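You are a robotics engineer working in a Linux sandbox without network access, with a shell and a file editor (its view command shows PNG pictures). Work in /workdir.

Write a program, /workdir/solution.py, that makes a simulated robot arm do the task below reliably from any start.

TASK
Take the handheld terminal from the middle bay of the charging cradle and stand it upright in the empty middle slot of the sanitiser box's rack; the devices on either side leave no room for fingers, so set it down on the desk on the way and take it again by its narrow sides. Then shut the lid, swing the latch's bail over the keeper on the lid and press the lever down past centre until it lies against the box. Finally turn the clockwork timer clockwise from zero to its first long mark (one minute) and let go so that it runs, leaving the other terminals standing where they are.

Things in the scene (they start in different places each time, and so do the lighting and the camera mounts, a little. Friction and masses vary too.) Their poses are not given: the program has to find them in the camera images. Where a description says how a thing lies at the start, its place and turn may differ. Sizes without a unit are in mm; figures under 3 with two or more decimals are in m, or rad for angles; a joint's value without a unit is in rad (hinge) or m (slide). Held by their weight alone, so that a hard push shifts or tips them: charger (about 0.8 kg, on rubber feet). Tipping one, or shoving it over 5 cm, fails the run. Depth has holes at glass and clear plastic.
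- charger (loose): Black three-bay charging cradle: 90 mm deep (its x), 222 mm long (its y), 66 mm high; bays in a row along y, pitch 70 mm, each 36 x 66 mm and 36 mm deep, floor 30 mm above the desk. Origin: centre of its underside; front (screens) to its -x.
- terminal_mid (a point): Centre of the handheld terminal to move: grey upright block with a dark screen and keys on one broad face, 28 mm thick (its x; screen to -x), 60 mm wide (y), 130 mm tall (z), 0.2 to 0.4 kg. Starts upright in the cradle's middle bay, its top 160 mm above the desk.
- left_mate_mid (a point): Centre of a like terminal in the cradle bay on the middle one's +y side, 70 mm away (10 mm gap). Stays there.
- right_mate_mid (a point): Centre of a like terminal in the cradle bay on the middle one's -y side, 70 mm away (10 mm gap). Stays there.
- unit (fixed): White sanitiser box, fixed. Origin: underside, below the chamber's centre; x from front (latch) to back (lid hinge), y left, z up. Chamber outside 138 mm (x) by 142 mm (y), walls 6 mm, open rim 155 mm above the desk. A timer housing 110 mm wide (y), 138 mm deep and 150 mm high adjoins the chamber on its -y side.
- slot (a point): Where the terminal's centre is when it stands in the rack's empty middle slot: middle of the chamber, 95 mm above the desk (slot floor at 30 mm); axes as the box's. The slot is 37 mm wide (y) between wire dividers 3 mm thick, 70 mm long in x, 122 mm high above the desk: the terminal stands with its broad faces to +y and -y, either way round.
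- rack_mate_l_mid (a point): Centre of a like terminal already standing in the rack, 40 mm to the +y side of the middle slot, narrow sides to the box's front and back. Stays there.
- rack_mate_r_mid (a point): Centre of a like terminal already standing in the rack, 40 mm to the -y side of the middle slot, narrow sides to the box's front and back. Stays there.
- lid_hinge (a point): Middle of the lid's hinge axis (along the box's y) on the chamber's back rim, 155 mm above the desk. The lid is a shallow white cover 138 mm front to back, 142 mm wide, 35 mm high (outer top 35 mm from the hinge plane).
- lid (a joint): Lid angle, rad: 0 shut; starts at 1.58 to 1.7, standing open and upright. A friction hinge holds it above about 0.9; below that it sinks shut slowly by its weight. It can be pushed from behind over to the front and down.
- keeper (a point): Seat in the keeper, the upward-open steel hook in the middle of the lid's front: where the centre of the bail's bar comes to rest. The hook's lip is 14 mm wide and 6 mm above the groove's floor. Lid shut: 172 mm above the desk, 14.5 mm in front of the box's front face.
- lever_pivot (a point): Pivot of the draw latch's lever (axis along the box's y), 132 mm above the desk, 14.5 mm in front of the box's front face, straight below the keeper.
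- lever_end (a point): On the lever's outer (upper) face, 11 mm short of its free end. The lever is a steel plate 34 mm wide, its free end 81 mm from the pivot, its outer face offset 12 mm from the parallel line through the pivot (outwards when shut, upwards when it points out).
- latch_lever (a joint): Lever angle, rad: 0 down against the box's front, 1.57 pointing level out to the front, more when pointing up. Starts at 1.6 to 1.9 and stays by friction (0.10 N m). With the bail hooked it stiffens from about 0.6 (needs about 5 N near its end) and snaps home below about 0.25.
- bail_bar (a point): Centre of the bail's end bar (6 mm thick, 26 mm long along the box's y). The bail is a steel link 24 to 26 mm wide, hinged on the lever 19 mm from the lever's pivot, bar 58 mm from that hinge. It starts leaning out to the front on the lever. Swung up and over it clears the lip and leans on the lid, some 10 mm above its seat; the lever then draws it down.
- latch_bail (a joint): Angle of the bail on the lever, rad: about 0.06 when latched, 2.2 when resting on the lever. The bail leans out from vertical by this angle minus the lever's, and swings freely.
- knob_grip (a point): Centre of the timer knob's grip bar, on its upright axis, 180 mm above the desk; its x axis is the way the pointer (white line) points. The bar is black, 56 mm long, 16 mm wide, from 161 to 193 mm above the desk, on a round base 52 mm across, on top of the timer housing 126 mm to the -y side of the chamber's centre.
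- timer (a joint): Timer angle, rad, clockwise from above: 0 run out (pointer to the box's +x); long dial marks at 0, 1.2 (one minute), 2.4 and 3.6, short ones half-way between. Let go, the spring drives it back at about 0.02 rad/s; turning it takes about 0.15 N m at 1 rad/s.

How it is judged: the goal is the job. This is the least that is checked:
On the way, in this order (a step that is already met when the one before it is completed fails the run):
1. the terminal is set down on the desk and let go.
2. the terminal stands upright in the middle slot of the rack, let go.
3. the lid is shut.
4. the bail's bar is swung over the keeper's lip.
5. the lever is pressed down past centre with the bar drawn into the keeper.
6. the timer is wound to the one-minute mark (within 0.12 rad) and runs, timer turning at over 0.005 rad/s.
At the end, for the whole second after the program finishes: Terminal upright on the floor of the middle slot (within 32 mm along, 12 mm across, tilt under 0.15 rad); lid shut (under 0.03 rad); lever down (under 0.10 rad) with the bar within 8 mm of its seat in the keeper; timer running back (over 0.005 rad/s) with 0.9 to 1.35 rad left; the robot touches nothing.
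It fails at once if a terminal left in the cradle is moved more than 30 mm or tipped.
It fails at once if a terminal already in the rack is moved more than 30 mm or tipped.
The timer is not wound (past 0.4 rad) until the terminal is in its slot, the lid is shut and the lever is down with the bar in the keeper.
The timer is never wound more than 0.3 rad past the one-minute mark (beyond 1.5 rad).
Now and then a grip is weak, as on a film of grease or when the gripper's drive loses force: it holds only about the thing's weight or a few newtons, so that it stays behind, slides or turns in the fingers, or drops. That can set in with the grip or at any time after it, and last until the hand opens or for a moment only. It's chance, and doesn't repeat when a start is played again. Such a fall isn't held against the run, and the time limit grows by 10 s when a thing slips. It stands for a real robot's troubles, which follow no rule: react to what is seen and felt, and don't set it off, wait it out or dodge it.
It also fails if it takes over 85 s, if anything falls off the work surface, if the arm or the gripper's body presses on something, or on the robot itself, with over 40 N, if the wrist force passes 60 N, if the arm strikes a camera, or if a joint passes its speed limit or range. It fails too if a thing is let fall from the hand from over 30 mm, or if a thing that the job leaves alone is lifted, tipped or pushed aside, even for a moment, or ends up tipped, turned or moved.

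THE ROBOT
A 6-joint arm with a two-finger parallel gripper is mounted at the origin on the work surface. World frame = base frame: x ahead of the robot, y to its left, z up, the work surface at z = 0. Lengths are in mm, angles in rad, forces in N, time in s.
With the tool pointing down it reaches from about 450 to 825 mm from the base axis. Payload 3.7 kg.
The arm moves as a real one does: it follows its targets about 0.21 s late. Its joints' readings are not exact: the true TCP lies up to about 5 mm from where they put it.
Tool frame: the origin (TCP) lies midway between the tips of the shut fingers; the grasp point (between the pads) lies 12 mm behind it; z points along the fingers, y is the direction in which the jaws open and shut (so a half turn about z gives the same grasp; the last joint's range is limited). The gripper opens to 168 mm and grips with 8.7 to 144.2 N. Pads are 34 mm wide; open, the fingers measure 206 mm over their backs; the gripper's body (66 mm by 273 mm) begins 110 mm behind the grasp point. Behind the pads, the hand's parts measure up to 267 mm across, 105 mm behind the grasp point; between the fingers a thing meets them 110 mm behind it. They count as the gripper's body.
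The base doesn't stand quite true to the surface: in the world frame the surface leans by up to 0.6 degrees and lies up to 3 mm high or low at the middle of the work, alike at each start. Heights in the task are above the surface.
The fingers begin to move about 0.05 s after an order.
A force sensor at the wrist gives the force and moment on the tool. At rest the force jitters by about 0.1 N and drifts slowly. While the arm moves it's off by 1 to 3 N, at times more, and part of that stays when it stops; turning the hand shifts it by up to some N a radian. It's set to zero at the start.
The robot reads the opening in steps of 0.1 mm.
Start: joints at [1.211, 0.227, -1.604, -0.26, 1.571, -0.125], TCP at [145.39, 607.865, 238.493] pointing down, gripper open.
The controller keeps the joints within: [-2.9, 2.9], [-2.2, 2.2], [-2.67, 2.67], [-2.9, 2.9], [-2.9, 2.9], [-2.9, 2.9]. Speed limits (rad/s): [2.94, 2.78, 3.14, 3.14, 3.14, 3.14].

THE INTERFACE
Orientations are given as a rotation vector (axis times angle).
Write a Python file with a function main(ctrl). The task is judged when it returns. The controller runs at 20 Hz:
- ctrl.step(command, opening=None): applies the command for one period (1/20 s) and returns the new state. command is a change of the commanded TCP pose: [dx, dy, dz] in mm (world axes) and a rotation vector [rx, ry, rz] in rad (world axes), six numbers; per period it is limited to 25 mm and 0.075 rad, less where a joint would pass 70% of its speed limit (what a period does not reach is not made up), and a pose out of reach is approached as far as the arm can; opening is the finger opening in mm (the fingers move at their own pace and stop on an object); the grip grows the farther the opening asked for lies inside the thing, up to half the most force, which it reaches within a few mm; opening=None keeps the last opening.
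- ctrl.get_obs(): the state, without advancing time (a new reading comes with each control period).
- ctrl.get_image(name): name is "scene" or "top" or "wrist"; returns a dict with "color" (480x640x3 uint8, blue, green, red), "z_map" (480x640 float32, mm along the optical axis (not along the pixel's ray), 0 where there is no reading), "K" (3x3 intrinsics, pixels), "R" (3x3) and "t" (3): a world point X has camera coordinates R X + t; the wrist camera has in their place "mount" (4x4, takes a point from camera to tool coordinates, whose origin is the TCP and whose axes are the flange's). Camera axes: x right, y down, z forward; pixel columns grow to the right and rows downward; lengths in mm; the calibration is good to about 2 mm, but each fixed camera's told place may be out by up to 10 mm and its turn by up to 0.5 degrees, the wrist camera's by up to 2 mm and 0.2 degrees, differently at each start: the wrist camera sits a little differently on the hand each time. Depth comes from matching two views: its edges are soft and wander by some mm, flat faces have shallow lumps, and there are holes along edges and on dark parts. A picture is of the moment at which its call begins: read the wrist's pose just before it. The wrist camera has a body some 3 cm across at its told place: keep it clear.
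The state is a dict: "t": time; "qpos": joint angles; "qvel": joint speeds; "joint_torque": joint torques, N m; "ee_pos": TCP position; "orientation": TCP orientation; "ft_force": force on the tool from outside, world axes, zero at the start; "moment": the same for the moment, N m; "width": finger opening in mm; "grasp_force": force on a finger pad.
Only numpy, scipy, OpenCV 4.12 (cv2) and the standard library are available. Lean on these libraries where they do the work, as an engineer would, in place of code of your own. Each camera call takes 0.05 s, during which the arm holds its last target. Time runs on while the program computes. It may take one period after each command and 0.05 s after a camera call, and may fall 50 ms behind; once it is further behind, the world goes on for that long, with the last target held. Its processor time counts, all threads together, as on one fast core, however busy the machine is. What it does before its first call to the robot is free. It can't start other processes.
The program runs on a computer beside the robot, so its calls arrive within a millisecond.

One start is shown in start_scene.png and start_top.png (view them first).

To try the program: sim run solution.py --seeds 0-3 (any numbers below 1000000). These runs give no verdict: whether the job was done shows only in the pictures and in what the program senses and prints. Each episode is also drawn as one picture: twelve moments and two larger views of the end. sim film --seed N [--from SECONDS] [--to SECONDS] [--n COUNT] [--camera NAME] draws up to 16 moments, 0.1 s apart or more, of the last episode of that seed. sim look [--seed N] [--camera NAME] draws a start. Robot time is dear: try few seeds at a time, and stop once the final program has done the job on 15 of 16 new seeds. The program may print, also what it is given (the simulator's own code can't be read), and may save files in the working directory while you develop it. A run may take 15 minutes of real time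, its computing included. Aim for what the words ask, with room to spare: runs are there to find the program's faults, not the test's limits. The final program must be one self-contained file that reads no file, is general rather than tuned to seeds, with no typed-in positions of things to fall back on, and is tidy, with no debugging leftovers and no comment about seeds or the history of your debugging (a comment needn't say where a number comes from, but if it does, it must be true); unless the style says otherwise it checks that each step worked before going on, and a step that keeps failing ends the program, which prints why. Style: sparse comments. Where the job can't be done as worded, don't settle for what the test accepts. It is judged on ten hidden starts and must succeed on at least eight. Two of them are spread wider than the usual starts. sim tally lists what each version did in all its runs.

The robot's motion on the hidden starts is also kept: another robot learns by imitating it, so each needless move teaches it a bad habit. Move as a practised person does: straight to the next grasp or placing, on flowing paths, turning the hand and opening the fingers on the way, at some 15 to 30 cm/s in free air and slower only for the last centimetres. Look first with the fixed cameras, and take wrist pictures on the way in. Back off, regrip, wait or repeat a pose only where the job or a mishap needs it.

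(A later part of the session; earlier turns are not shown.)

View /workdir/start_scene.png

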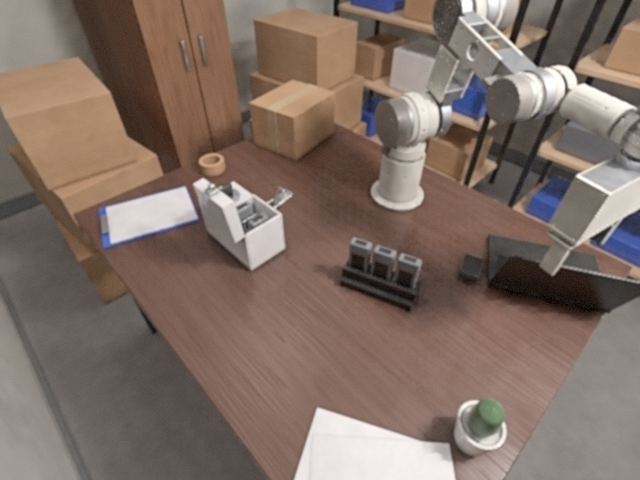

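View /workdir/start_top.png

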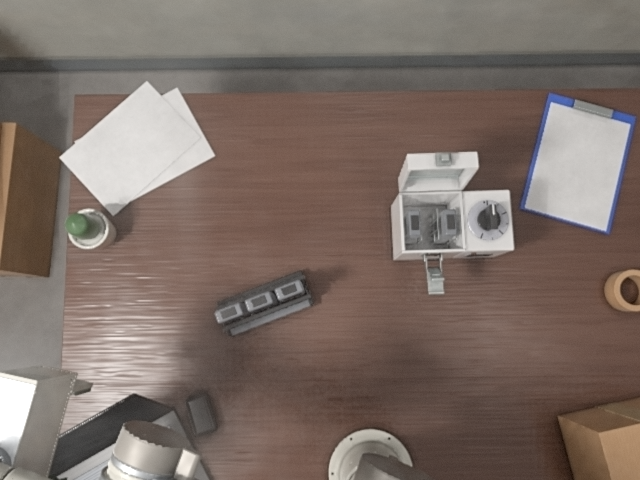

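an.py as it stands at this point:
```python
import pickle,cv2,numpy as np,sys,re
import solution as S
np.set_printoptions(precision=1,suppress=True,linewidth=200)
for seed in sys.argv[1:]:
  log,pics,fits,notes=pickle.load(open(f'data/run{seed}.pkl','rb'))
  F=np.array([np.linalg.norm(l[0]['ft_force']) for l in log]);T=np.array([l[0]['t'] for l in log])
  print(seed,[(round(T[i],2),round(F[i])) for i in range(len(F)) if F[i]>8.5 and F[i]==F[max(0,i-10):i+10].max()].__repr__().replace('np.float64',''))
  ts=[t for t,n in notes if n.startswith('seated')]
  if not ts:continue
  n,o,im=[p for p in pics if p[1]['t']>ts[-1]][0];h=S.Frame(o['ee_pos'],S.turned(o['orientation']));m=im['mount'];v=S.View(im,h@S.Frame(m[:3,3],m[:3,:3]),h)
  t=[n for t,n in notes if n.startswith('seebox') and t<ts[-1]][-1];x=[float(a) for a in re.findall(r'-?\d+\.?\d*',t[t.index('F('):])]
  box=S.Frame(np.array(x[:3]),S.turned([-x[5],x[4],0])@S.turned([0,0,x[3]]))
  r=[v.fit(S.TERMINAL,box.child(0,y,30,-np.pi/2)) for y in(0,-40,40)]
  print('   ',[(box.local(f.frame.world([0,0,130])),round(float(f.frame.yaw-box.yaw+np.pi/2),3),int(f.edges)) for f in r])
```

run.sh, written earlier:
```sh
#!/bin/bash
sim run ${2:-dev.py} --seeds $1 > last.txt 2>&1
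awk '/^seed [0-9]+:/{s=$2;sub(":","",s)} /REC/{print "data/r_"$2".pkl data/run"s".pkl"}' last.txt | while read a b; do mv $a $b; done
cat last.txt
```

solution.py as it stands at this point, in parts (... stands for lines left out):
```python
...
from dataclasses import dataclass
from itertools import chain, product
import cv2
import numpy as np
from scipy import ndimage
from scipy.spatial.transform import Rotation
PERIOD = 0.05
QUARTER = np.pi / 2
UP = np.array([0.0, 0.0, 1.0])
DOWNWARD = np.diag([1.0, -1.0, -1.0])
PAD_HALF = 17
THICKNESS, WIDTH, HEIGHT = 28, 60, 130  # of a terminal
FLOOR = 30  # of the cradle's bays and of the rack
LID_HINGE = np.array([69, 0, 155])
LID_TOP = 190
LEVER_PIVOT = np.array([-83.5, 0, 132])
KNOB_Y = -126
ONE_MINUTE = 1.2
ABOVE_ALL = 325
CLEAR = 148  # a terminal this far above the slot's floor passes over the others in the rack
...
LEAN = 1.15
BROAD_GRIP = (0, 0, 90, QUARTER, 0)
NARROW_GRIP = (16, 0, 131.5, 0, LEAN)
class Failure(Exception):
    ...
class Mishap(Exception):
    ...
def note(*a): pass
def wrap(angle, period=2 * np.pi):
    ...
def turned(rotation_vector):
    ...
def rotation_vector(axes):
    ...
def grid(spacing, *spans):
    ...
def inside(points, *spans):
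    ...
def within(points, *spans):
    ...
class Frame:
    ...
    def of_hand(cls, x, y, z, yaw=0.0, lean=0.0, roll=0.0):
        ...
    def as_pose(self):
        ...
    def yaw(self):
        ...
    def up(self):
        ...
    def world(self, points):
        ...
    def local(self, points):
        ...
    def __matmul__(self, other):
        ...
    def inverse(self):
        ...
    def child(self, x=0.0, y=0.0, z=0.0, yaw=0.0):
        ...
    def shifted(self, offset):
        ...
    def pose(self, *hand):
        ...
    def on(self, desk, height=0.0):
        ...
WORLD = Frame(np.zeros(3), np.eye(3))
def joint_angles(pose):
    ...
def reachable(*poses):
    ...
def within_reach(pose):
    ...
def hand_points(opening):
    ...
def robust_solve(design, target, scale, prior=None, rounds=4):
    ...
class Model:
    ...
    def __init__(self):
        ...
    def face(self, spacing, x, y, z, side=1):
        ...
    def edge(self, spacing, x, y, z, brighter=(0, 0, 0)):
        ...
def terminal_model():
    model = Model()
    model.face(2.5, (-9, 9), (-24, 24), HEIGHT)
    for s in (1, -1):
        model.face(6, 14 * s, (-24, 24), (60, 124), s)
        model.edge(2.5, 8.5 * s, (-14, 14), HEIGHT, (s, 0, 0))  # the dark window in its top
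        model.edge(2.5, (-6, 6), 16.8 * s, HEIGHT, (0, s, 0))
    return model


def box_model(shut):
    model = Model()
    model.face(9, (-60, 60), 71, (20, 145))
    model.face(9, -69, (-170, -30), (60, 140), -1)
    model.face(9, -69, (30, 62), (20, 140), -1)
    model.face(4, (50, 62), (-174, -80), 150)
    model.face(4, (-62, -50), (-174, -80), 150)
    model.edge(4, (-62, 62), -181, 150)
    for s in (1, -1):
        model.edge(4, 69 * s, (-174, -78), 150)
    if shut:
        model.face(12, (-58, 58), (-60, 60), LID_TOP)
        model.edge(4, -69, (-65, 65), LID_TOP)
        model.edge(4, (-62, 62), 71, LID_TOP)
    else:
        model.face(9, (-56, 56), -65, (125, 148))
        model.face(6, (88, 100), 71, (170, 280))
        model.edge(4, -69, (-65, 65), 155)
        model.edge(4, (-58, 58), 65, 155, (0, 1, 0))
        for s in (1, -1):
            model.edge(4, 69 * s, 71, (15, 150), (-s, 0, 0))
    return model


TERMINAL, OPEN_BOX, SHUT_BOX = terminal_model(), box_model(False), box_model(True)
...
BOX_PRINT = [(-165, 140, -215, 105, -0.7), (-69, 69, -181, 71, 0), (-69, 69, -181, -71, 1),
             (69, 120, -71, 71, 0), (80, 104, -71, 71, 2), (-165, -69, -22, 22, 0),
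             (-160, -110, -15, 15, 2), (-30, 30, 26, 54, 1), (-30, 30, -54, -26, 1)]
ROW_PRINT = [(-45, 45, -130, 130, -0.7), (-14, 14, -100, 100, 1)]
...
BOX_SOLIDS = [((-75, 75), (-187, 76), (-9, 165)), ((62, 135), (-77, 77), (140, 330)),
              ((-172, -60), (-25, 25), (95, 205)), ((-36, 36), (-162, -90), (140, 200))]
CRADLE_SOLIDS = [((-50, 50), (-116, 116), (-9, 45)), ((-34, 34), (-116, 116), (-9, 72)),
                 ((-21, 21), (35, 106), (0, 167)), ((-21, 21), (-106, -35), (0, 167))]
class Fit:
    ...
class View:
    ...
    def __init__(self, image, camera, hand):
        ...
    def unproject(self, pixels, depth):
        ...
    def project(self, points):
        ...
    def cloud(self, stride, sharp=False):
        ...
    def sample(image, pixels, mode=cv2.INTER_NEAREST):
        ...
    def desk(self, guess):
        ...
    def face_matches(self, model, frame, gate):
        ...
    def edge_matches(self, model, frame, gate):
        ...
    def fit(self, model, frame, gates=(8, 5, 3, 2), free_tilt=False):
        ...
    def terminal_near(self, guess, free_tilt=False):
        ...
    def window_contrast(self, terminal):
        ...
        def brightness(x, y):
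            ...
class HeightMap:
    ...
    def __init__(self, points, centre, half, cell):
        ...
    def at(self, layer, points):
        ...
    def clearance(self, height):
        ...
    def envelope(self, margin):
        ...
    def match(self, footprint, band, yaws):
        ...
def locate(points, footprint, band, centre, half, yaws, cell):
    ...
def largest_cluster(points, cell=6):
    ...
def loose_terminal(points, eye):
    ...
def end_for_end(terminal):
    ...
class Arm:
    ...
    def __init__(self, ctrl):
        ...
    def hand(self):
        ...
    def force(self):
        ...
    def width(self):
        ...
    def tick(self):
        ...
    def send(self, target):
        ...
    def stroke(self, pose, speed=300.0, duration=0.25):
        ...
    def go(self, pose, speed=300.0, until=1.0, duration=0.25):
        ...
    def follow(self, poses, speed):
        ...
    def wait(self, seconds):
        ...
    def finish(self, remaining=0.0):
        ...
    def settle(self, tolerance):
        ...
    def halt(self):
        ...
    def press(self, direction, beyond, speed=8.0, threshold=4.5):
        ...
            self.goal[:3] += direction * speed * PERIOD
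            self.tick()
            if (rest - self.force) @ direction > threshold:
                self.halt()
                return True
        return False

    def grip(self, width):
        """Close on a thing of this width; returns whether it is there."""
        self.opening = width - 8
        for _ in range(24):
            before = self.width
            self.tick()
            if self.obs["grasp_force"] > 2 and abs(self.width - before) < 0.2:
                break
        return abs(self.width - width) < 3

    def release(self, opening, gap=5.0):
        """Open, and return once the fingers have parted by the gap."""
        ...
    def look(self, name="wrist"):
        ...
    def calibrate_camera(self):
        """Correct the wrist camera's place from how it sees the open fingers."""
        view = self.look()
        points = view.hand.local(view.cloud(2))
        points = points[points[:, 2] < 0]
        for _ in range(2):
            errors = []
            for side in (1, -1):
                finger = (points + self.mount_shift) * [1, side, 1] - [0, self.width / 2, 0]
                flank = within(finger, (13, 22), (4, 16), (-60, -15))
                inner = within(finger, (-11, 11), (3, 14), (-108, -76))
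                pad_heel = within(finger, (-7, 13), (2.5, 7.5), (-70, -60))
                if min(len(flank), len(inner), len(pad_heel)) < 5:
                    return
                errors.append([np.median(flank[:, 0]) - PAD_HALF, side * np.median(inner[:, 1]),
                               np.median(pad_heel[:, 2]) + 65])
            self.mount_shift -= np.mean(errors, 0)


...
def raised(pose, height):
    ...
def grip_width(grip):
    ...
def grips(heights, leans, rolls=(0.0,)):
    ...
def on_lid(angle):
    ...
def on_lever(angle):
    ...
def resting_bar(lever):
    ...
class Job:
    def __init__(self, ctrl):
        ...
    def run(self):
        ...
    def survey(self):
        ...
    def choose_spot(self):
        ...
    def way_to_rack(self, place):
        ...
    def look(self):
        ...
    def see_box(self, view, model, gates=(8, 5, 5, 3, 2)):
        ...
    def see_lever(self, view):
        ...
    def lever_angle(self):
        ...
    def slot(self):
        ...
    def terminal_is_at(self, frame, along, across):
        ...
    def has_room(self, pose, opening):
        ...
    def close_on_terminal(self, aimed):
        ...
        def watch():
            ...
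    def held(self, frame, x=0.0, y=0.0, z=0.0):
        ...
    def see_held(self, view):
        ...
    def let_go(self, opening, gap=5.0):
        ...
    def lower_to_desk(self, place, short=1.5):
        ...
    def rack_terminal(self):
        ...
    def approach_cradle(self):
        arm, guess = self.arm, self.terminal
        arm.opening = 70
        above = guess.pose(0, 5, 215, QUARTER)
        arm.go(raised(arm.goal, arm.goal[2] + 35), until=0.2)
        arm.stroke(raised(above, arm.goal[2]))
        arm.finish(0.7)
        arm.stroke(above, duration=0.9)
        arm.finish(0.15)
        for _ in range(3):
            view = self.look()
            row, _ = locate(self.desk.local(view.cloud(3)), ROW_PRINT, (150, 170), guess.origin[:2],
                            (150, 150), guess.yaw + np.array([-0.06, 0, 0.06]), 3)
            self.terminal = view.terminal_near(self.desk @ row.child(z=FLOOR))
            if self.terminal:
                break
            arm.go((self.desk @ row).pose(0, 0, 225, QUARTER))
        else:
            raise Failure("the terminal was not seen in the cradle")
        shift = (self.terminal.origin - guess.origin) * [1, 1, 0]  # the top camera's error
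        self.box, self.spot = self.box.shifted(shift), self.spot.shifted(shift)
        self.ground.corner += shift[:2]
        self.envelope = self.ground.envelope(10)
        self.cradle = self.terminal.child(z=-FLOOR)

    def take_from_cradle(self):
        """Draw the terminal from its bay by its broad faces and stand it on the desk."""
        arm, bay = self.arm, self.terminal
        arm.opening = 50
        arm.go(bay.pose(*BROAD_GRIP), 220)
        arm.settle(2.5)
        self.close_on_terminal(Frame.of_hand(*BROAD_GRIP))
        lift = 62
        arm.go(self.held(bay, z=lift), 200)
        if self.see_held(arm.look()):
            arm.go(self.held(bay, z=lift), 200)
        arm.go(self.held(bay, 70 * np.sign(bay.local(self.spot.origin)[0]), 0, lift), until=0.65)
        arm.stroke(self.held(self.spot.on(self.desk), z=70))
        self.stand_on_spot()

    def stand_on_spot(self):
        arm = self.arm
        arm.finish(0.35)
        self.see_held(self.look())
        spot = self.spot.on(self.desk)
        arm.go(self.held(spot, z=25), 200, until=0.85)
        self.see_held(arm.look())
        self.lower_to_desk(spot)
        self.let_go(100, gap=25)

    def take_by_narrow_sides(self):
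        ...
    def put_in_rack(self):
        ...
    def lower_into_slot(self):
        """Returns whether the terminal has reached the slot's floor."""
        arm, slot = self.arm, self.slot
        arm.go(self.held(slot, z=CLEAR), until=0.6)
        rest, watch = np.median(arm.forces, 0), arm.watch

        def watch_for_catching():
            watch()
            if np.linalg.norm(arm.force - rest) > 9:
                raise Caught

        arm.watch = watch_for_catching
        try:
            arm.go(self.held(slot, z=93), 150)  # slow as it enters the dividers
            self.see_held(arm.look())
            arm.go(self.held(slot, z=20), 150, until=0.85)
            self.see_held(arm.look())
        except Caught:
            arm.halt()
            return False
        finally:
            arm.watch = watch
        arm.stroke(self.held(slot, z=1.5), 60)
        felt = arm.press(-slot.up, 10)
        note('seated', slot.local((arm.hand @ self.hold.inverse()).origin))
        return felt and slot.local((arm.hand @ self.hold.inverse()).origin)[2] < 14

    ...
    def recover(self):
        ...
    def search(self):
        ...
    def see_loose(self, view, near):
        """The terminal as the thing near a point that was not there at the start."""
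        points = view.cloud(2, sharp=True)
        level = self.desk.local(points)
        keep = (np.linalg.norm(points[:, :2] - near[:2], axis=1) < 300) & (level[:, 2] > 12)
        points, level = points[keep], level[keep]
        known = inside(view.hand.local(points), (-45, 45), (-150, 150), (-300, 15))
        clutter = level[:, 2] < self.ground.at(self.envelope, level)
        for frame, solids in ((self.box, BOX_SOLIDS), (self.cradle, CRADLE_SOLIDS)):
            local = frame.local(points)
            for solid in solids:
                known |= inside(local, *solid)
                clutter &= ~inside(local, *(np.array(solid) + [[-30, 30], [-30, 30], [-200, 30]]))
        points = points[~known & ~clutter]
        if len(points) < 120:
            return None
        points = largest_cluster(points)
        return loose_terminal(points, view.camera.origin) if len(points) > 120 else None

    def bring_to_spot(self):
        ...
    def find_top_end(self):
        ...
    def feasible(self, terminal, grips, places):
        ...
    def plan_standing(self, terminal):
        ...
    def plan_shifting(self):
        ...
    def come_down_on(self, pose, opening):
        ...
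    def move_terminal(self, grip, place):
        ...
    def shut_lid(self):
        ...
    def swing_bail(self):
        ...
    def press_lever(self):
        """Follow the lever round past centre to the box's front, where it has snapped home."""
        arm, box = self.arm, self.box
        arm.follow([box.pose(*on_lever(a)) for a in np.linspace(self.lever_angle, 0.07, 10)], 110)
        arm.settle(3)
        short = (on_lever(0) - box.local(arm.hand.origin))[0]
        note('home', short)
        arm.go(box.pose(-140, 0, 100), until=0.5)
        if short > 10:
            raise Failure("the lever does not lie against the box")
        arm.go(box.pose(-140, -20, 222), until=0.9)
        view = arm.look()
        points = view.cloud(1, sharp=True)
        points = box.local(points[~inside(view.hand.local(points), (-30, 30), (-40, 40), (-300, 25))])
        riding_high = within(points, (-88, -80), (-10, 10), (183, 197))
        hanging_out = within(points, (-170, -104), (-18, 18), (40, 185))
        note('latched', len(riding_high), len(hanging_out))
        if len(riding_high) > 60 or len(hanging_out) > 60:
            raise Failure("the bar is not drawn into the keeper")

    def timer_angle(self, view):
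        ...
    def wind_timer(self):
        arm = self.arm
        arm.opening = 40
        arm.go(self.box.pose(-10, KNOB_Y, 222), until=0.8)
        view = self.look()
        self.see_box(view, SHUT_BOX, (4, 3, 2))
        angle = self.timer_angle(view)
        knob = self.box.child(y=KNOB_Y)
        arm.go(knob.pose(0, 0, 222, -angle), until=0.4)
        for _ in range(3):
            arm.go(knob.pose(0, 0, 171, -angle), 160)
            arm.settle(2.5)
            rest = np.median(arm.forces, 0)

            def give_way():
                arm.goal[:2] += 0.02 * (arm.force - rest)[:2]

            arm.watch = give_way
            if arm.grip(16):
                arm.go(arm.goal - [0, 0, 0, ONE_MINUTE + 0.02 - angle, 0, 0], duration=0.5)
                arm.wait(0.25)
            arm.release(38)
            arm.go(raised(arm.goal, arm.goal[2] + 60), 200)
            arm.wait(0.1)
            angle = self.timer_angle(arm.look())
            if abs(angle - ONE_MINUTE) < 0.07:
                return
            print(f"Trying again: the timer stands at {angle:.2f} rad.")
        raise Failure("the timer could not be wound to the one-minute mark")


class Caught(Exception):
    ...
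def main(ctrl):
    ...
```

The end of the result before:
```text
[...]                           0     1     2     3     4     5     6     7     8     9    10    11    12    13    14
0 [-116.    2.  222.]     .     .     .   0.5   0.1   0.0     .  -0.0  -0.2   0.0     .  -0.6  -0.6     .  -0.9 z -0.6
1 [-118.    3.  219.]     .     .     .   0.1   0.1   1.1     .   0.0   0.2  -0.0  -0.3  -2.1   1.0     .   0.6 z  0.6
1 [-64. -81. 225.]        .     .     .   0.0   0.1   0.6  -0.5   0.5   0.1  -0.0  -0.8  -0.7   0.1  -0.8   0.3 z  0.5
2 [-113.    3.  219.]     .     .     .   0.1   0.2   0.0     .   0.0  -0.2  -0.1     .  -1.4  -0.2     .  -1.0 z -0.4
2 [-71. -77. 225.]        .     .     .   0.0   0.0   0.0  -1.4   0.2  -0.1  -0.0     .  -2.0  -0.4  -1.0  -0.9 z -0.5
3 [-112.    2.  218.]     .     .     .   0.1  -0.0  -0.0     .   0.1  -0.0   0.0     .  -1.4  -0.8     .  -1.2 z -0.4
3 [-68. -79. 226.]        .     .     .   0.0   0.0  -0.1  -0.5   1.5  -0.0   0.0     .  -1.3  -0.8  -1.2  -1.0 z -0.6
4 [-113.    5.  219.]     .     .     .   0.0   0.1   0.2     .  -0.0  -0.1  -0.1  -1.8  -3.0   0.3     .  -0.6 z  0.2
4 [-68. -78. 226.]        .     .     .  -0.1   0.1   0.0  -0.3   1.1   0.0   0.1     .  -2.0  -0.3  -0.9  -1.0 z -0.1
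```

```bash
cd /workdir; cat > ed.py <<'E'
s=open('/workdir/solution.py').read()
def rep(a,b):
    global s
    assert s.count(a)==1,(s.count(a),a)
    s=s.replace(a,b)
def save():open('/workdir/solution.py','w').write(s)
E
python3 - <<'E'
from ed import *
rep('''    model.edge(4, (-62, 62), -181, 150)
    for s in (1, -1):
        model.edge(4, 69 * s, (-174, -78), 150)
''','''    for s in (1, -1):
        model.edge(4, 68.3 * s, (-174, -78), 150)  # the timer housing's edges are rounded
''')
rep('''        model.edge(4, -69, (-65, 65), LID_TOP)
        model.edge(4, (-62, 62), 71, LID_TOP)
''','''        model.edge(4, (-62, 62), -180, 150)
        for s in (1, -1):
            model.edge(4, 69 * s, (-65, 65), LID_TOP)
            model.edge(4, (-62, 62), 71 * s, LID_TOP)
''')
rep('''            view = self.look()
            self.see_held(view)
            self.see_box(view, OPEN_BOX, (4, 3, 2))
''','''            self.see_held(arm.look())
''')
rep("arm.stroke(self.held(slot, z=1.5), 60)","arm.stroke(self.held(slot, z=2), 60)")
rep("0.07, 10)], 110)","0.05, 10)], 110)")
rep('''    def grip(self, width):
        """Close on a thing of this width; returns whether it is there."""
        self.opening = width - 8
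        for _ in range(24):
            before = self.width
            self.tick()
''','''    def grip(self, width, squeeze=8.0, pace=20.0):
        """Close on a thing of this width, the last bit at pace mm a period; True if it is there."""
        self.opening = min(self.opening, width + 5)
        for _ in range(24):
            before = self.width
            if self.width < width + 5 + pace * 3:
                self.opening = max(self.opening - pace, width - squeeze)
            self.tick()
''')
rep("if arm.grip(16):","if arm.grip(16, squeeze=1, pace=1.5):")
rep("arm.goal[:2] += 0.02 * (arm.force - rest)[:2]","""push = (arm.force - rest)[:2]
                arm.goal[:2] += 0.015 * (push - np.clip(push, -6, 6))""")
rep("arm.opening = 40\n","arm.opening = 34\n")
rep('''        return loose_terminal(points, view.camera.origin) if len(points) > 120 else None
''','''        seen = loose_terminal(points, view.camera.origin) if len(points) > 120 else None
        if seen and seen.up[2] > 0.97:
            return view.terminal_near(seen, free_tilt=True) or seen
        return seen
''')
save()
E
echo '{"1ce941":[2,1.0],"f67c5d":[1,1.9],"53003a":[2,1.25]}' > cfg.json; ./run.sh 5-7 | grep -v ' term '; python3 an.py 5 6 7
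```

```text
seed 5: ran (17.87 s, 0.07 s of it while the program computed)
  peaks (forces smoothed over 0.04 s; joint_speed as a share of its limit): {'wrist_N': 10.22, 'joint_speed': 0.6}
  printed:
    0.00 survey F([ 590.1 -110.5    0. ],-0.084,[0. 0.]) F([458. 208.   0.],-0.100,[0. 0.]) F([672. 142.   0.],-1.355,[0. 0.])
    4.12 hold [0.753 0.679 2.051] 27.740 72.080
    7.32 down [-0.219  0.688  0.305]
    9.87 seebox [ 0.515  0.633 -0.833] -0.010 458 180 F([ 593.6 -108.3   -0.8],-0.094,[-0.017 -0.012])
    10.42 hold [-0.041 -0.167  0.414] 59.276 72.098
    11.32 seebox [1.333 0.117 1.267] -0.003 280 94 F([ 594.9 -108.3    0.5],-0.097,[-0.018 -0.009])
    11.32 lever 70 1.623
    11.82 >>> Trying again: the terminal slipped out of the fingers.
    14.97 face 123.841 53.634 869
    14.97 found [718.707 -38.238  19.011] [ 0.834 -0.551  0.009] [0.002 0.02  1.   ]
    16.47 contrast 1.000 [718.707 -38.238  19.011] [-0.834  0.551 -0.009]
    16.57 >>> Stopped: the terminal lies where the hand cannot take it.
    REC 1ce941 16.5667
seed 6: ran (61.95 s, 0.1 s of it while the program computed)
  peaks (forces smoothed over 0.04 s; joint_speed as a share of its limit): {'wrist_N': 14.61, 'joint_speed': 0.56}
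  printed:
    0.00 survey F([ 579.5 -155.5    0. ],-0.045,[0. 0.]) F([638. 282.   0.],0.250,[0. 0.]) F([510.  16.   0.],-1.915,[0. 0.])
    4.80 hold [0.292 0.204 0.864] 27.740 72.096
    7.10 >>> Trying again: the terminal slipped out of the fingers.
    8.80 face 122.040 25.715 440
    8.80 found [508.533  93.042  30.851] [0.422 0.907 0.019] [ 0.907 -0.422 -0.005]
    9.95 face 59.035 23.030 174
    9.95 contrast -0.285 [508.533  93.042  30.851] [0.422 0.907 0.019]
    9.95 plan F([-0. -2. 65.],-1.571,[-0. -1.]) [-1.  0.  0.] F([493.1 -38.5  29.5],2.797,[0.338 0.941])
    14.75 hold [ 0.633  1.634 -0.578] 27.740 72.021
    21.15 down [-0.384  0.371  0.232]
    23.45 face 123.450 21.266 300
    23.45 contrast 0.161 [517.349  29.297  30.656] [0.335 0.942 0.005]
    23.45 plan F([-0.  -1.6 98.8],-1.571,[-0.    -0.783]) [-1.  0.  0.] F([515.3  23.    1. ],-0.345,[-0.009 -0.008])
    26.75 hold [-0.619  1.395  0.438] 27.886 71.227
    31.55 >>> The terminal moved 3 mm and turned 0.00 rad in the fingers.
    33.00 down [0.385 0.009 0.869]
    33.35 plan F([ 0.  0. 98.],0.000,[0. 0.]) [ 0. -1.  0.] F([515.3  23.    1. ],-1.915,[-0.009 -0.008])
    38.05 hold [0.56  0.397 1.509] 59.714 72.099
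    40.90 >>> The terminal moved 3 mm and turned 0.00 rad in the fingers.
    42.35 down [-0.226  0.256  0.761]
    44.10 seebox [ 0.071 -8.523  1.328] -0.015 413 186 F([ 584.5 -157.     1.3],-0.060,[-0.017 -0.007])
    44.10 lever 74 1.732
    44.70 hold [-0.225  0.162  1.271] 59.130 72.097
    45.45 seebox [0.532 0.57  0.109] 0.002 330 117 F([ 585.1 -156.5    1.5],-0.057,[-0.018 -0.009])
    45.45 lever 58 1.730
    48.50 seated [ 0.165  0.342 -0.664]
    52.20 lid 190.413
    52.20 seebox [ 0.812 -1.113 -0.13 ] -0.008 273 127 F([ 585.8 -157.6    1.3],-0.065,[-0.01  -0.007])
    53.80 bar 224
    55.35 home 5.829
    56.15 latched 2 0
    56.80 seebox [0.516 0.2   0.139] 0.006 361 203 F([ 586.4 -157.5    1.5],-0.059,[-0.012 -0.005])
    56.80 knob 2043 [ 0.008 -0.352] -0.017
    60.60 knob 1604 [ 0.696 -0.541] 1.229
    60.60 >>> Done.
    REC f67c5d 60.6
seed 7: ran (19.03 s, 0.08 s of it while the program computed)
  peaks (forces smoothed over 0.04 s; joint_speed as a share of its limit): {'wrist_N': 9.15, 'joint_speed': 0.58}
  printed:
    0.00 survey F([ 589.1 -100.8    0. ],-0.107,[0. 0.]) F([422. 362.   0.],0.500,[0. 0.]) F([510.  70.   0.],-1.678,[0. 0.])
    3.48 hold [0.954 0.312 1.923] 27.740 72.028
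    7.63 down [-0.037  0.768  0.792]
    10.18 seebox [-0.793 -4.681  0.592] -0.015 480 167 F([ 587.8 -101.4    0.6],-0.122,[-0.014 -0.011])
    10.18 lever 88 1.744
    10.83 hold [-0.302  0.127  1.301] 59.276 72.042
    11.63 seebox [-0.067  0.402 -0.307] 0.003 312 90 F([ 587.8 -101.     0.3],-0.119,[-0.015 -0.011])
    11.63 lever 29 1.731
    12.48 >>> Trying again: the terminal slipped out of the fingers.
    15.58 face 67.858 54.710 517
    16.38 face 69.398 55.057 541
    17.63 face 71.972 55.542 547
    17.73 >>> Stopped: the terminal fell and was not found again.
    REC 53003a 17.7333
seed 5 drawn, picture: /workdir/pics/film_21_5.png
seed 6 drawn, picture: /workdir/pics/film_21_6.png
seed 7 drawn, picture: /workdir/pics/film_21_7.png
3 run
5 [((4.22), 11), ((11.97), 9)]
6 [((14.85), 10), ((21.2), 11), ((26.7), 17), ((33.05), 12), ((50.85), 9), ((58.75), 15)]
    [(array([ -0.3,   0.2, 159.7]), -0.005, 38), (array([  2.8, -39.2, 159.6]), 0.012, 38), (array([  1.9,  40.7, 159.9]), -0.002, 22)]
7 [((3.53), 9), ((7.68), 11)]
```

```bash
cd /workdir; cat > last.py <<'E'
import pickle,cv2,numpy as np,sys
L=[]
for a in sys.argv[1:]:
    s,i=a.split(':');log,pics,fits,notes=pickle.load(open(f'data/run{s}.pkl','rb'));n,o,im=pics[int(i)];x=im['color'].copy();cv2.putText(x,f"{a} t={o['t']:.1f}",(5,470),0,.7,(0,0,255),2);L.append(x)
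L+=[L[0]*0]*(-len(L)%3)
cv2.imwrite('a.png',np.vstack([np.hstack(L[k:k+3]) for k in range(0,len(L),3)]))
E
python3 last.py 5:-3 5:-2 5:-1 6:5 6:6 6:8 7:-4 7:-3 7:-1
```

View /workdir/a.png

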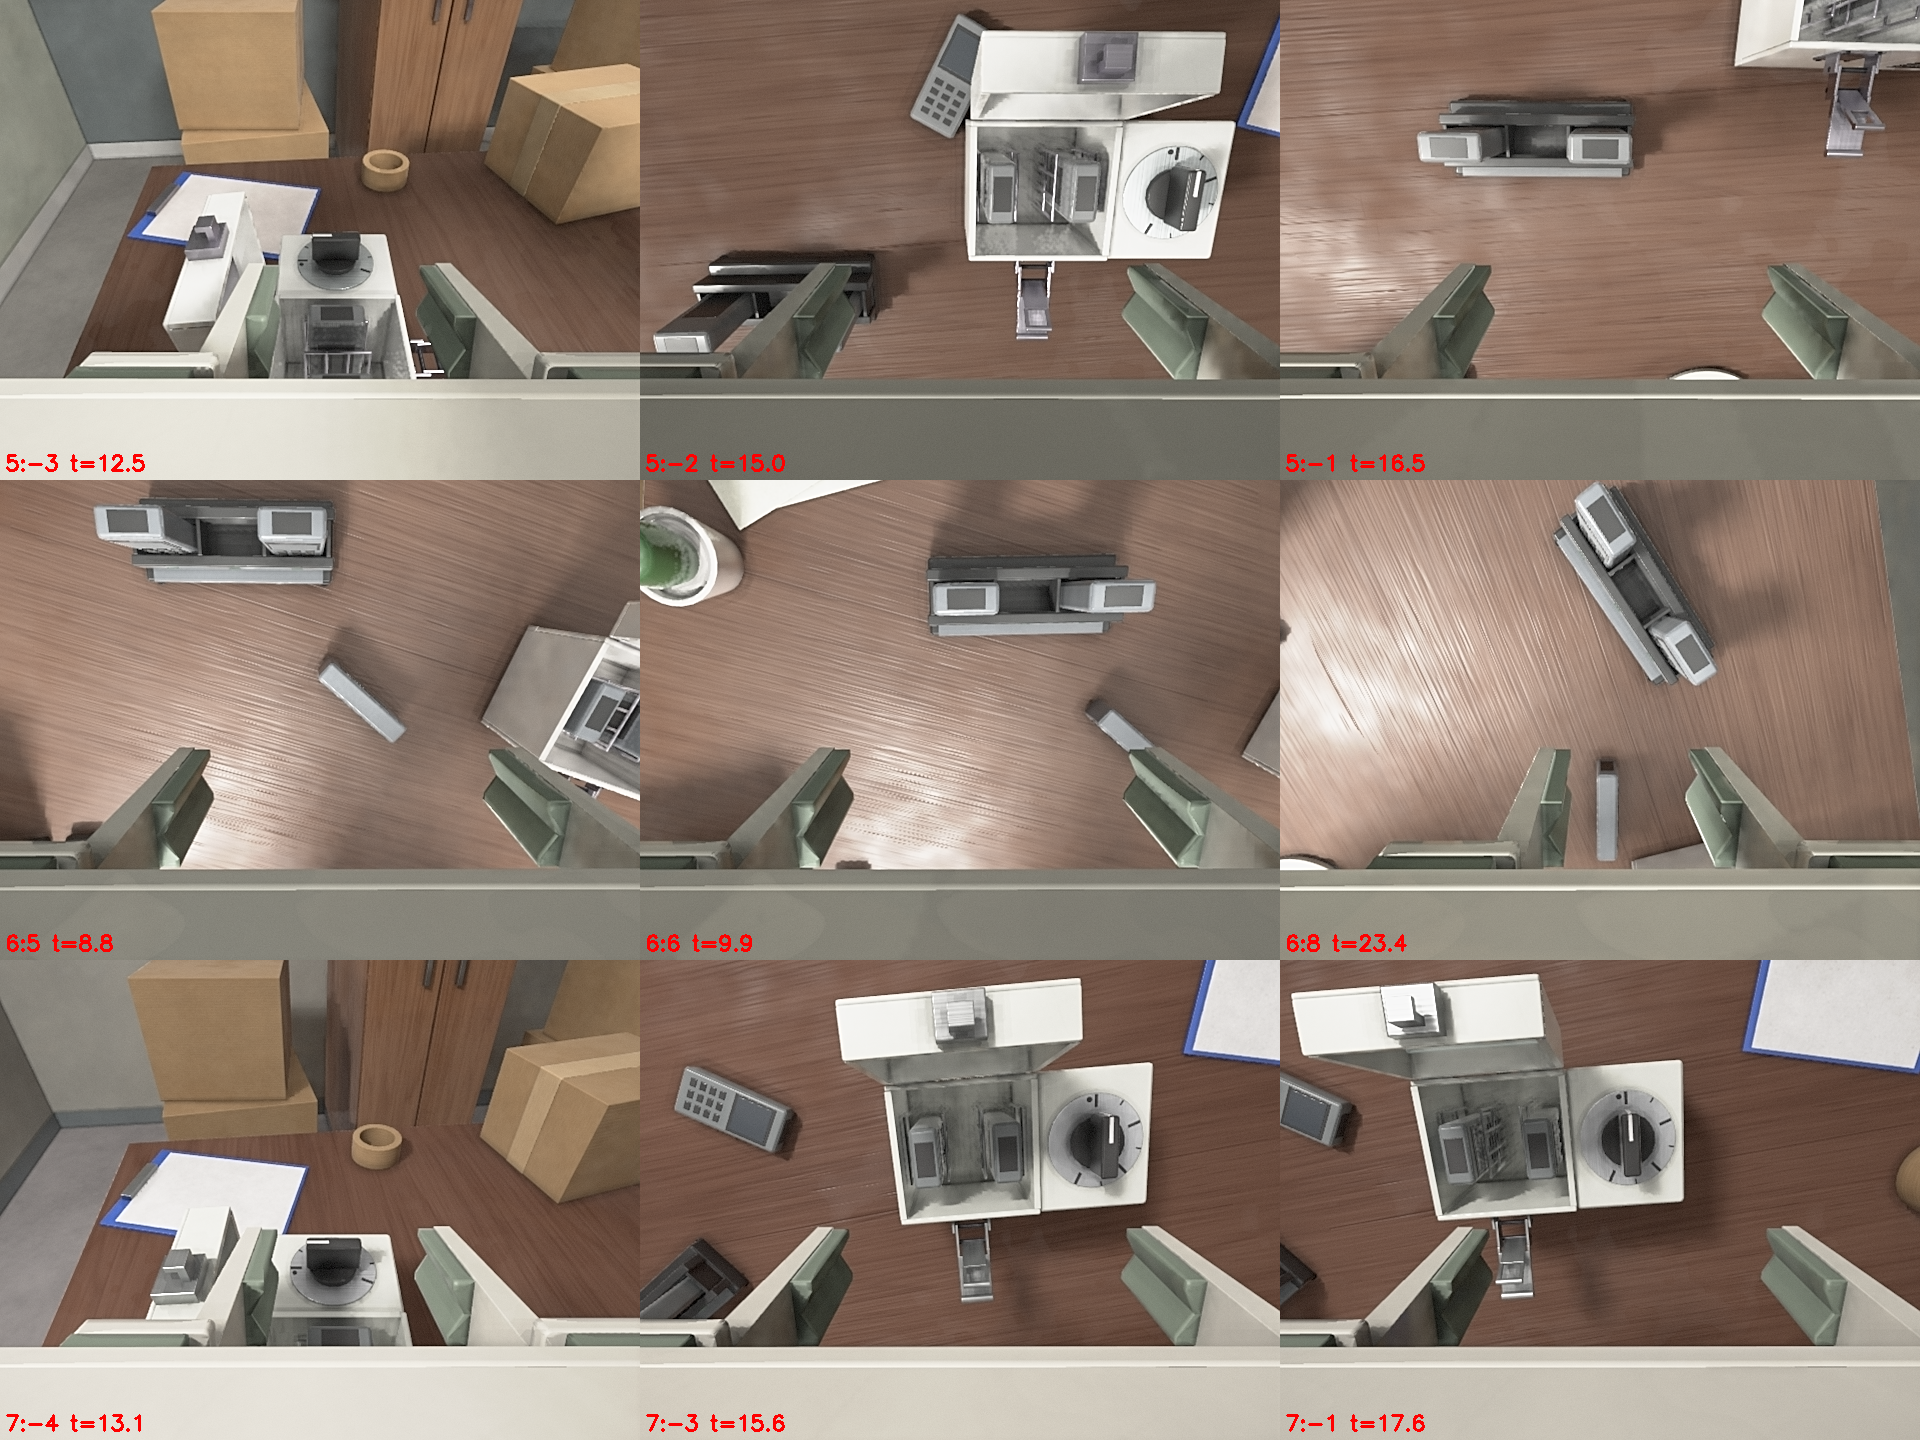

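```bash
cd /workdir; cat > v11.py <<'E'
import pickle,cv2,numpy as np,sys,re
import solution as S
class C:
    def __init__(s,p):s.p=p
    def get_obs(s):return s.p[1]
    def get_image(s,n):return s.p[2]
def get(seed,i):
    log,pics,fits,notes=pickle.load(open(f'data/run{seed}.pkl','rb'));arm=S.Arm(C(pics[1]));arm.calibrate_camera();arm.ctrl=C(pics[i]);return arm.look(),pics[i][2]['color']
def rect(v,col,f,x):
    z,y=np.mgrid[140:-10:-.25,-40:40:.25];p=v.project(f.world(np.c_[0*y.ravel()+x,y.ravel(),z.ravel()]))[0].reshape(*y.shape,2).astype('f4')
    a=cv2.remap(col,p,None,cv2.INTER_CUBIC);a=cv2.convertScaleAbs(a,alpha=1.7)
    for k in range(0,140,10):cv2.line(a,(0,4*(140-k)),(15 if k%50 else 35,4*(140-k)),(0,0,255))
    return a
L=[]
v,col=get(7,-3);d=v.desk(S.WORLD);P=v.cloud(1,True);l=d.local(P);P=S.largest_cluster(P[(l[:,2]>15)&(l[:,2]<35)&(l[:,1]>60)&(l[:,0]>560)]);f=S.loose_terminal(P,v.camera.origin);L.append(rect(v,col,f,14*np.sign(f.axes[2,0])))
v,col=get(4,4);d=v.desk(S.WORLD);g=d.child(539.4,223.7,30,.5).child(y=70);f=v.fit(S.TERMINAL,g).frame;L.append(rect(v,col,f,14))
v,col=get(4,6);g=v.hand@S.Frame.of_hand(0,0,99.5).inverse();f=v.fit(S.TERMINAL,g,free_tilt=True).frame;L.append(rect(v,col,f,14))
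cv2.imwrite('a.png',np.hstack(L))
E
python3 v11.py
```

View /workdir/a.png

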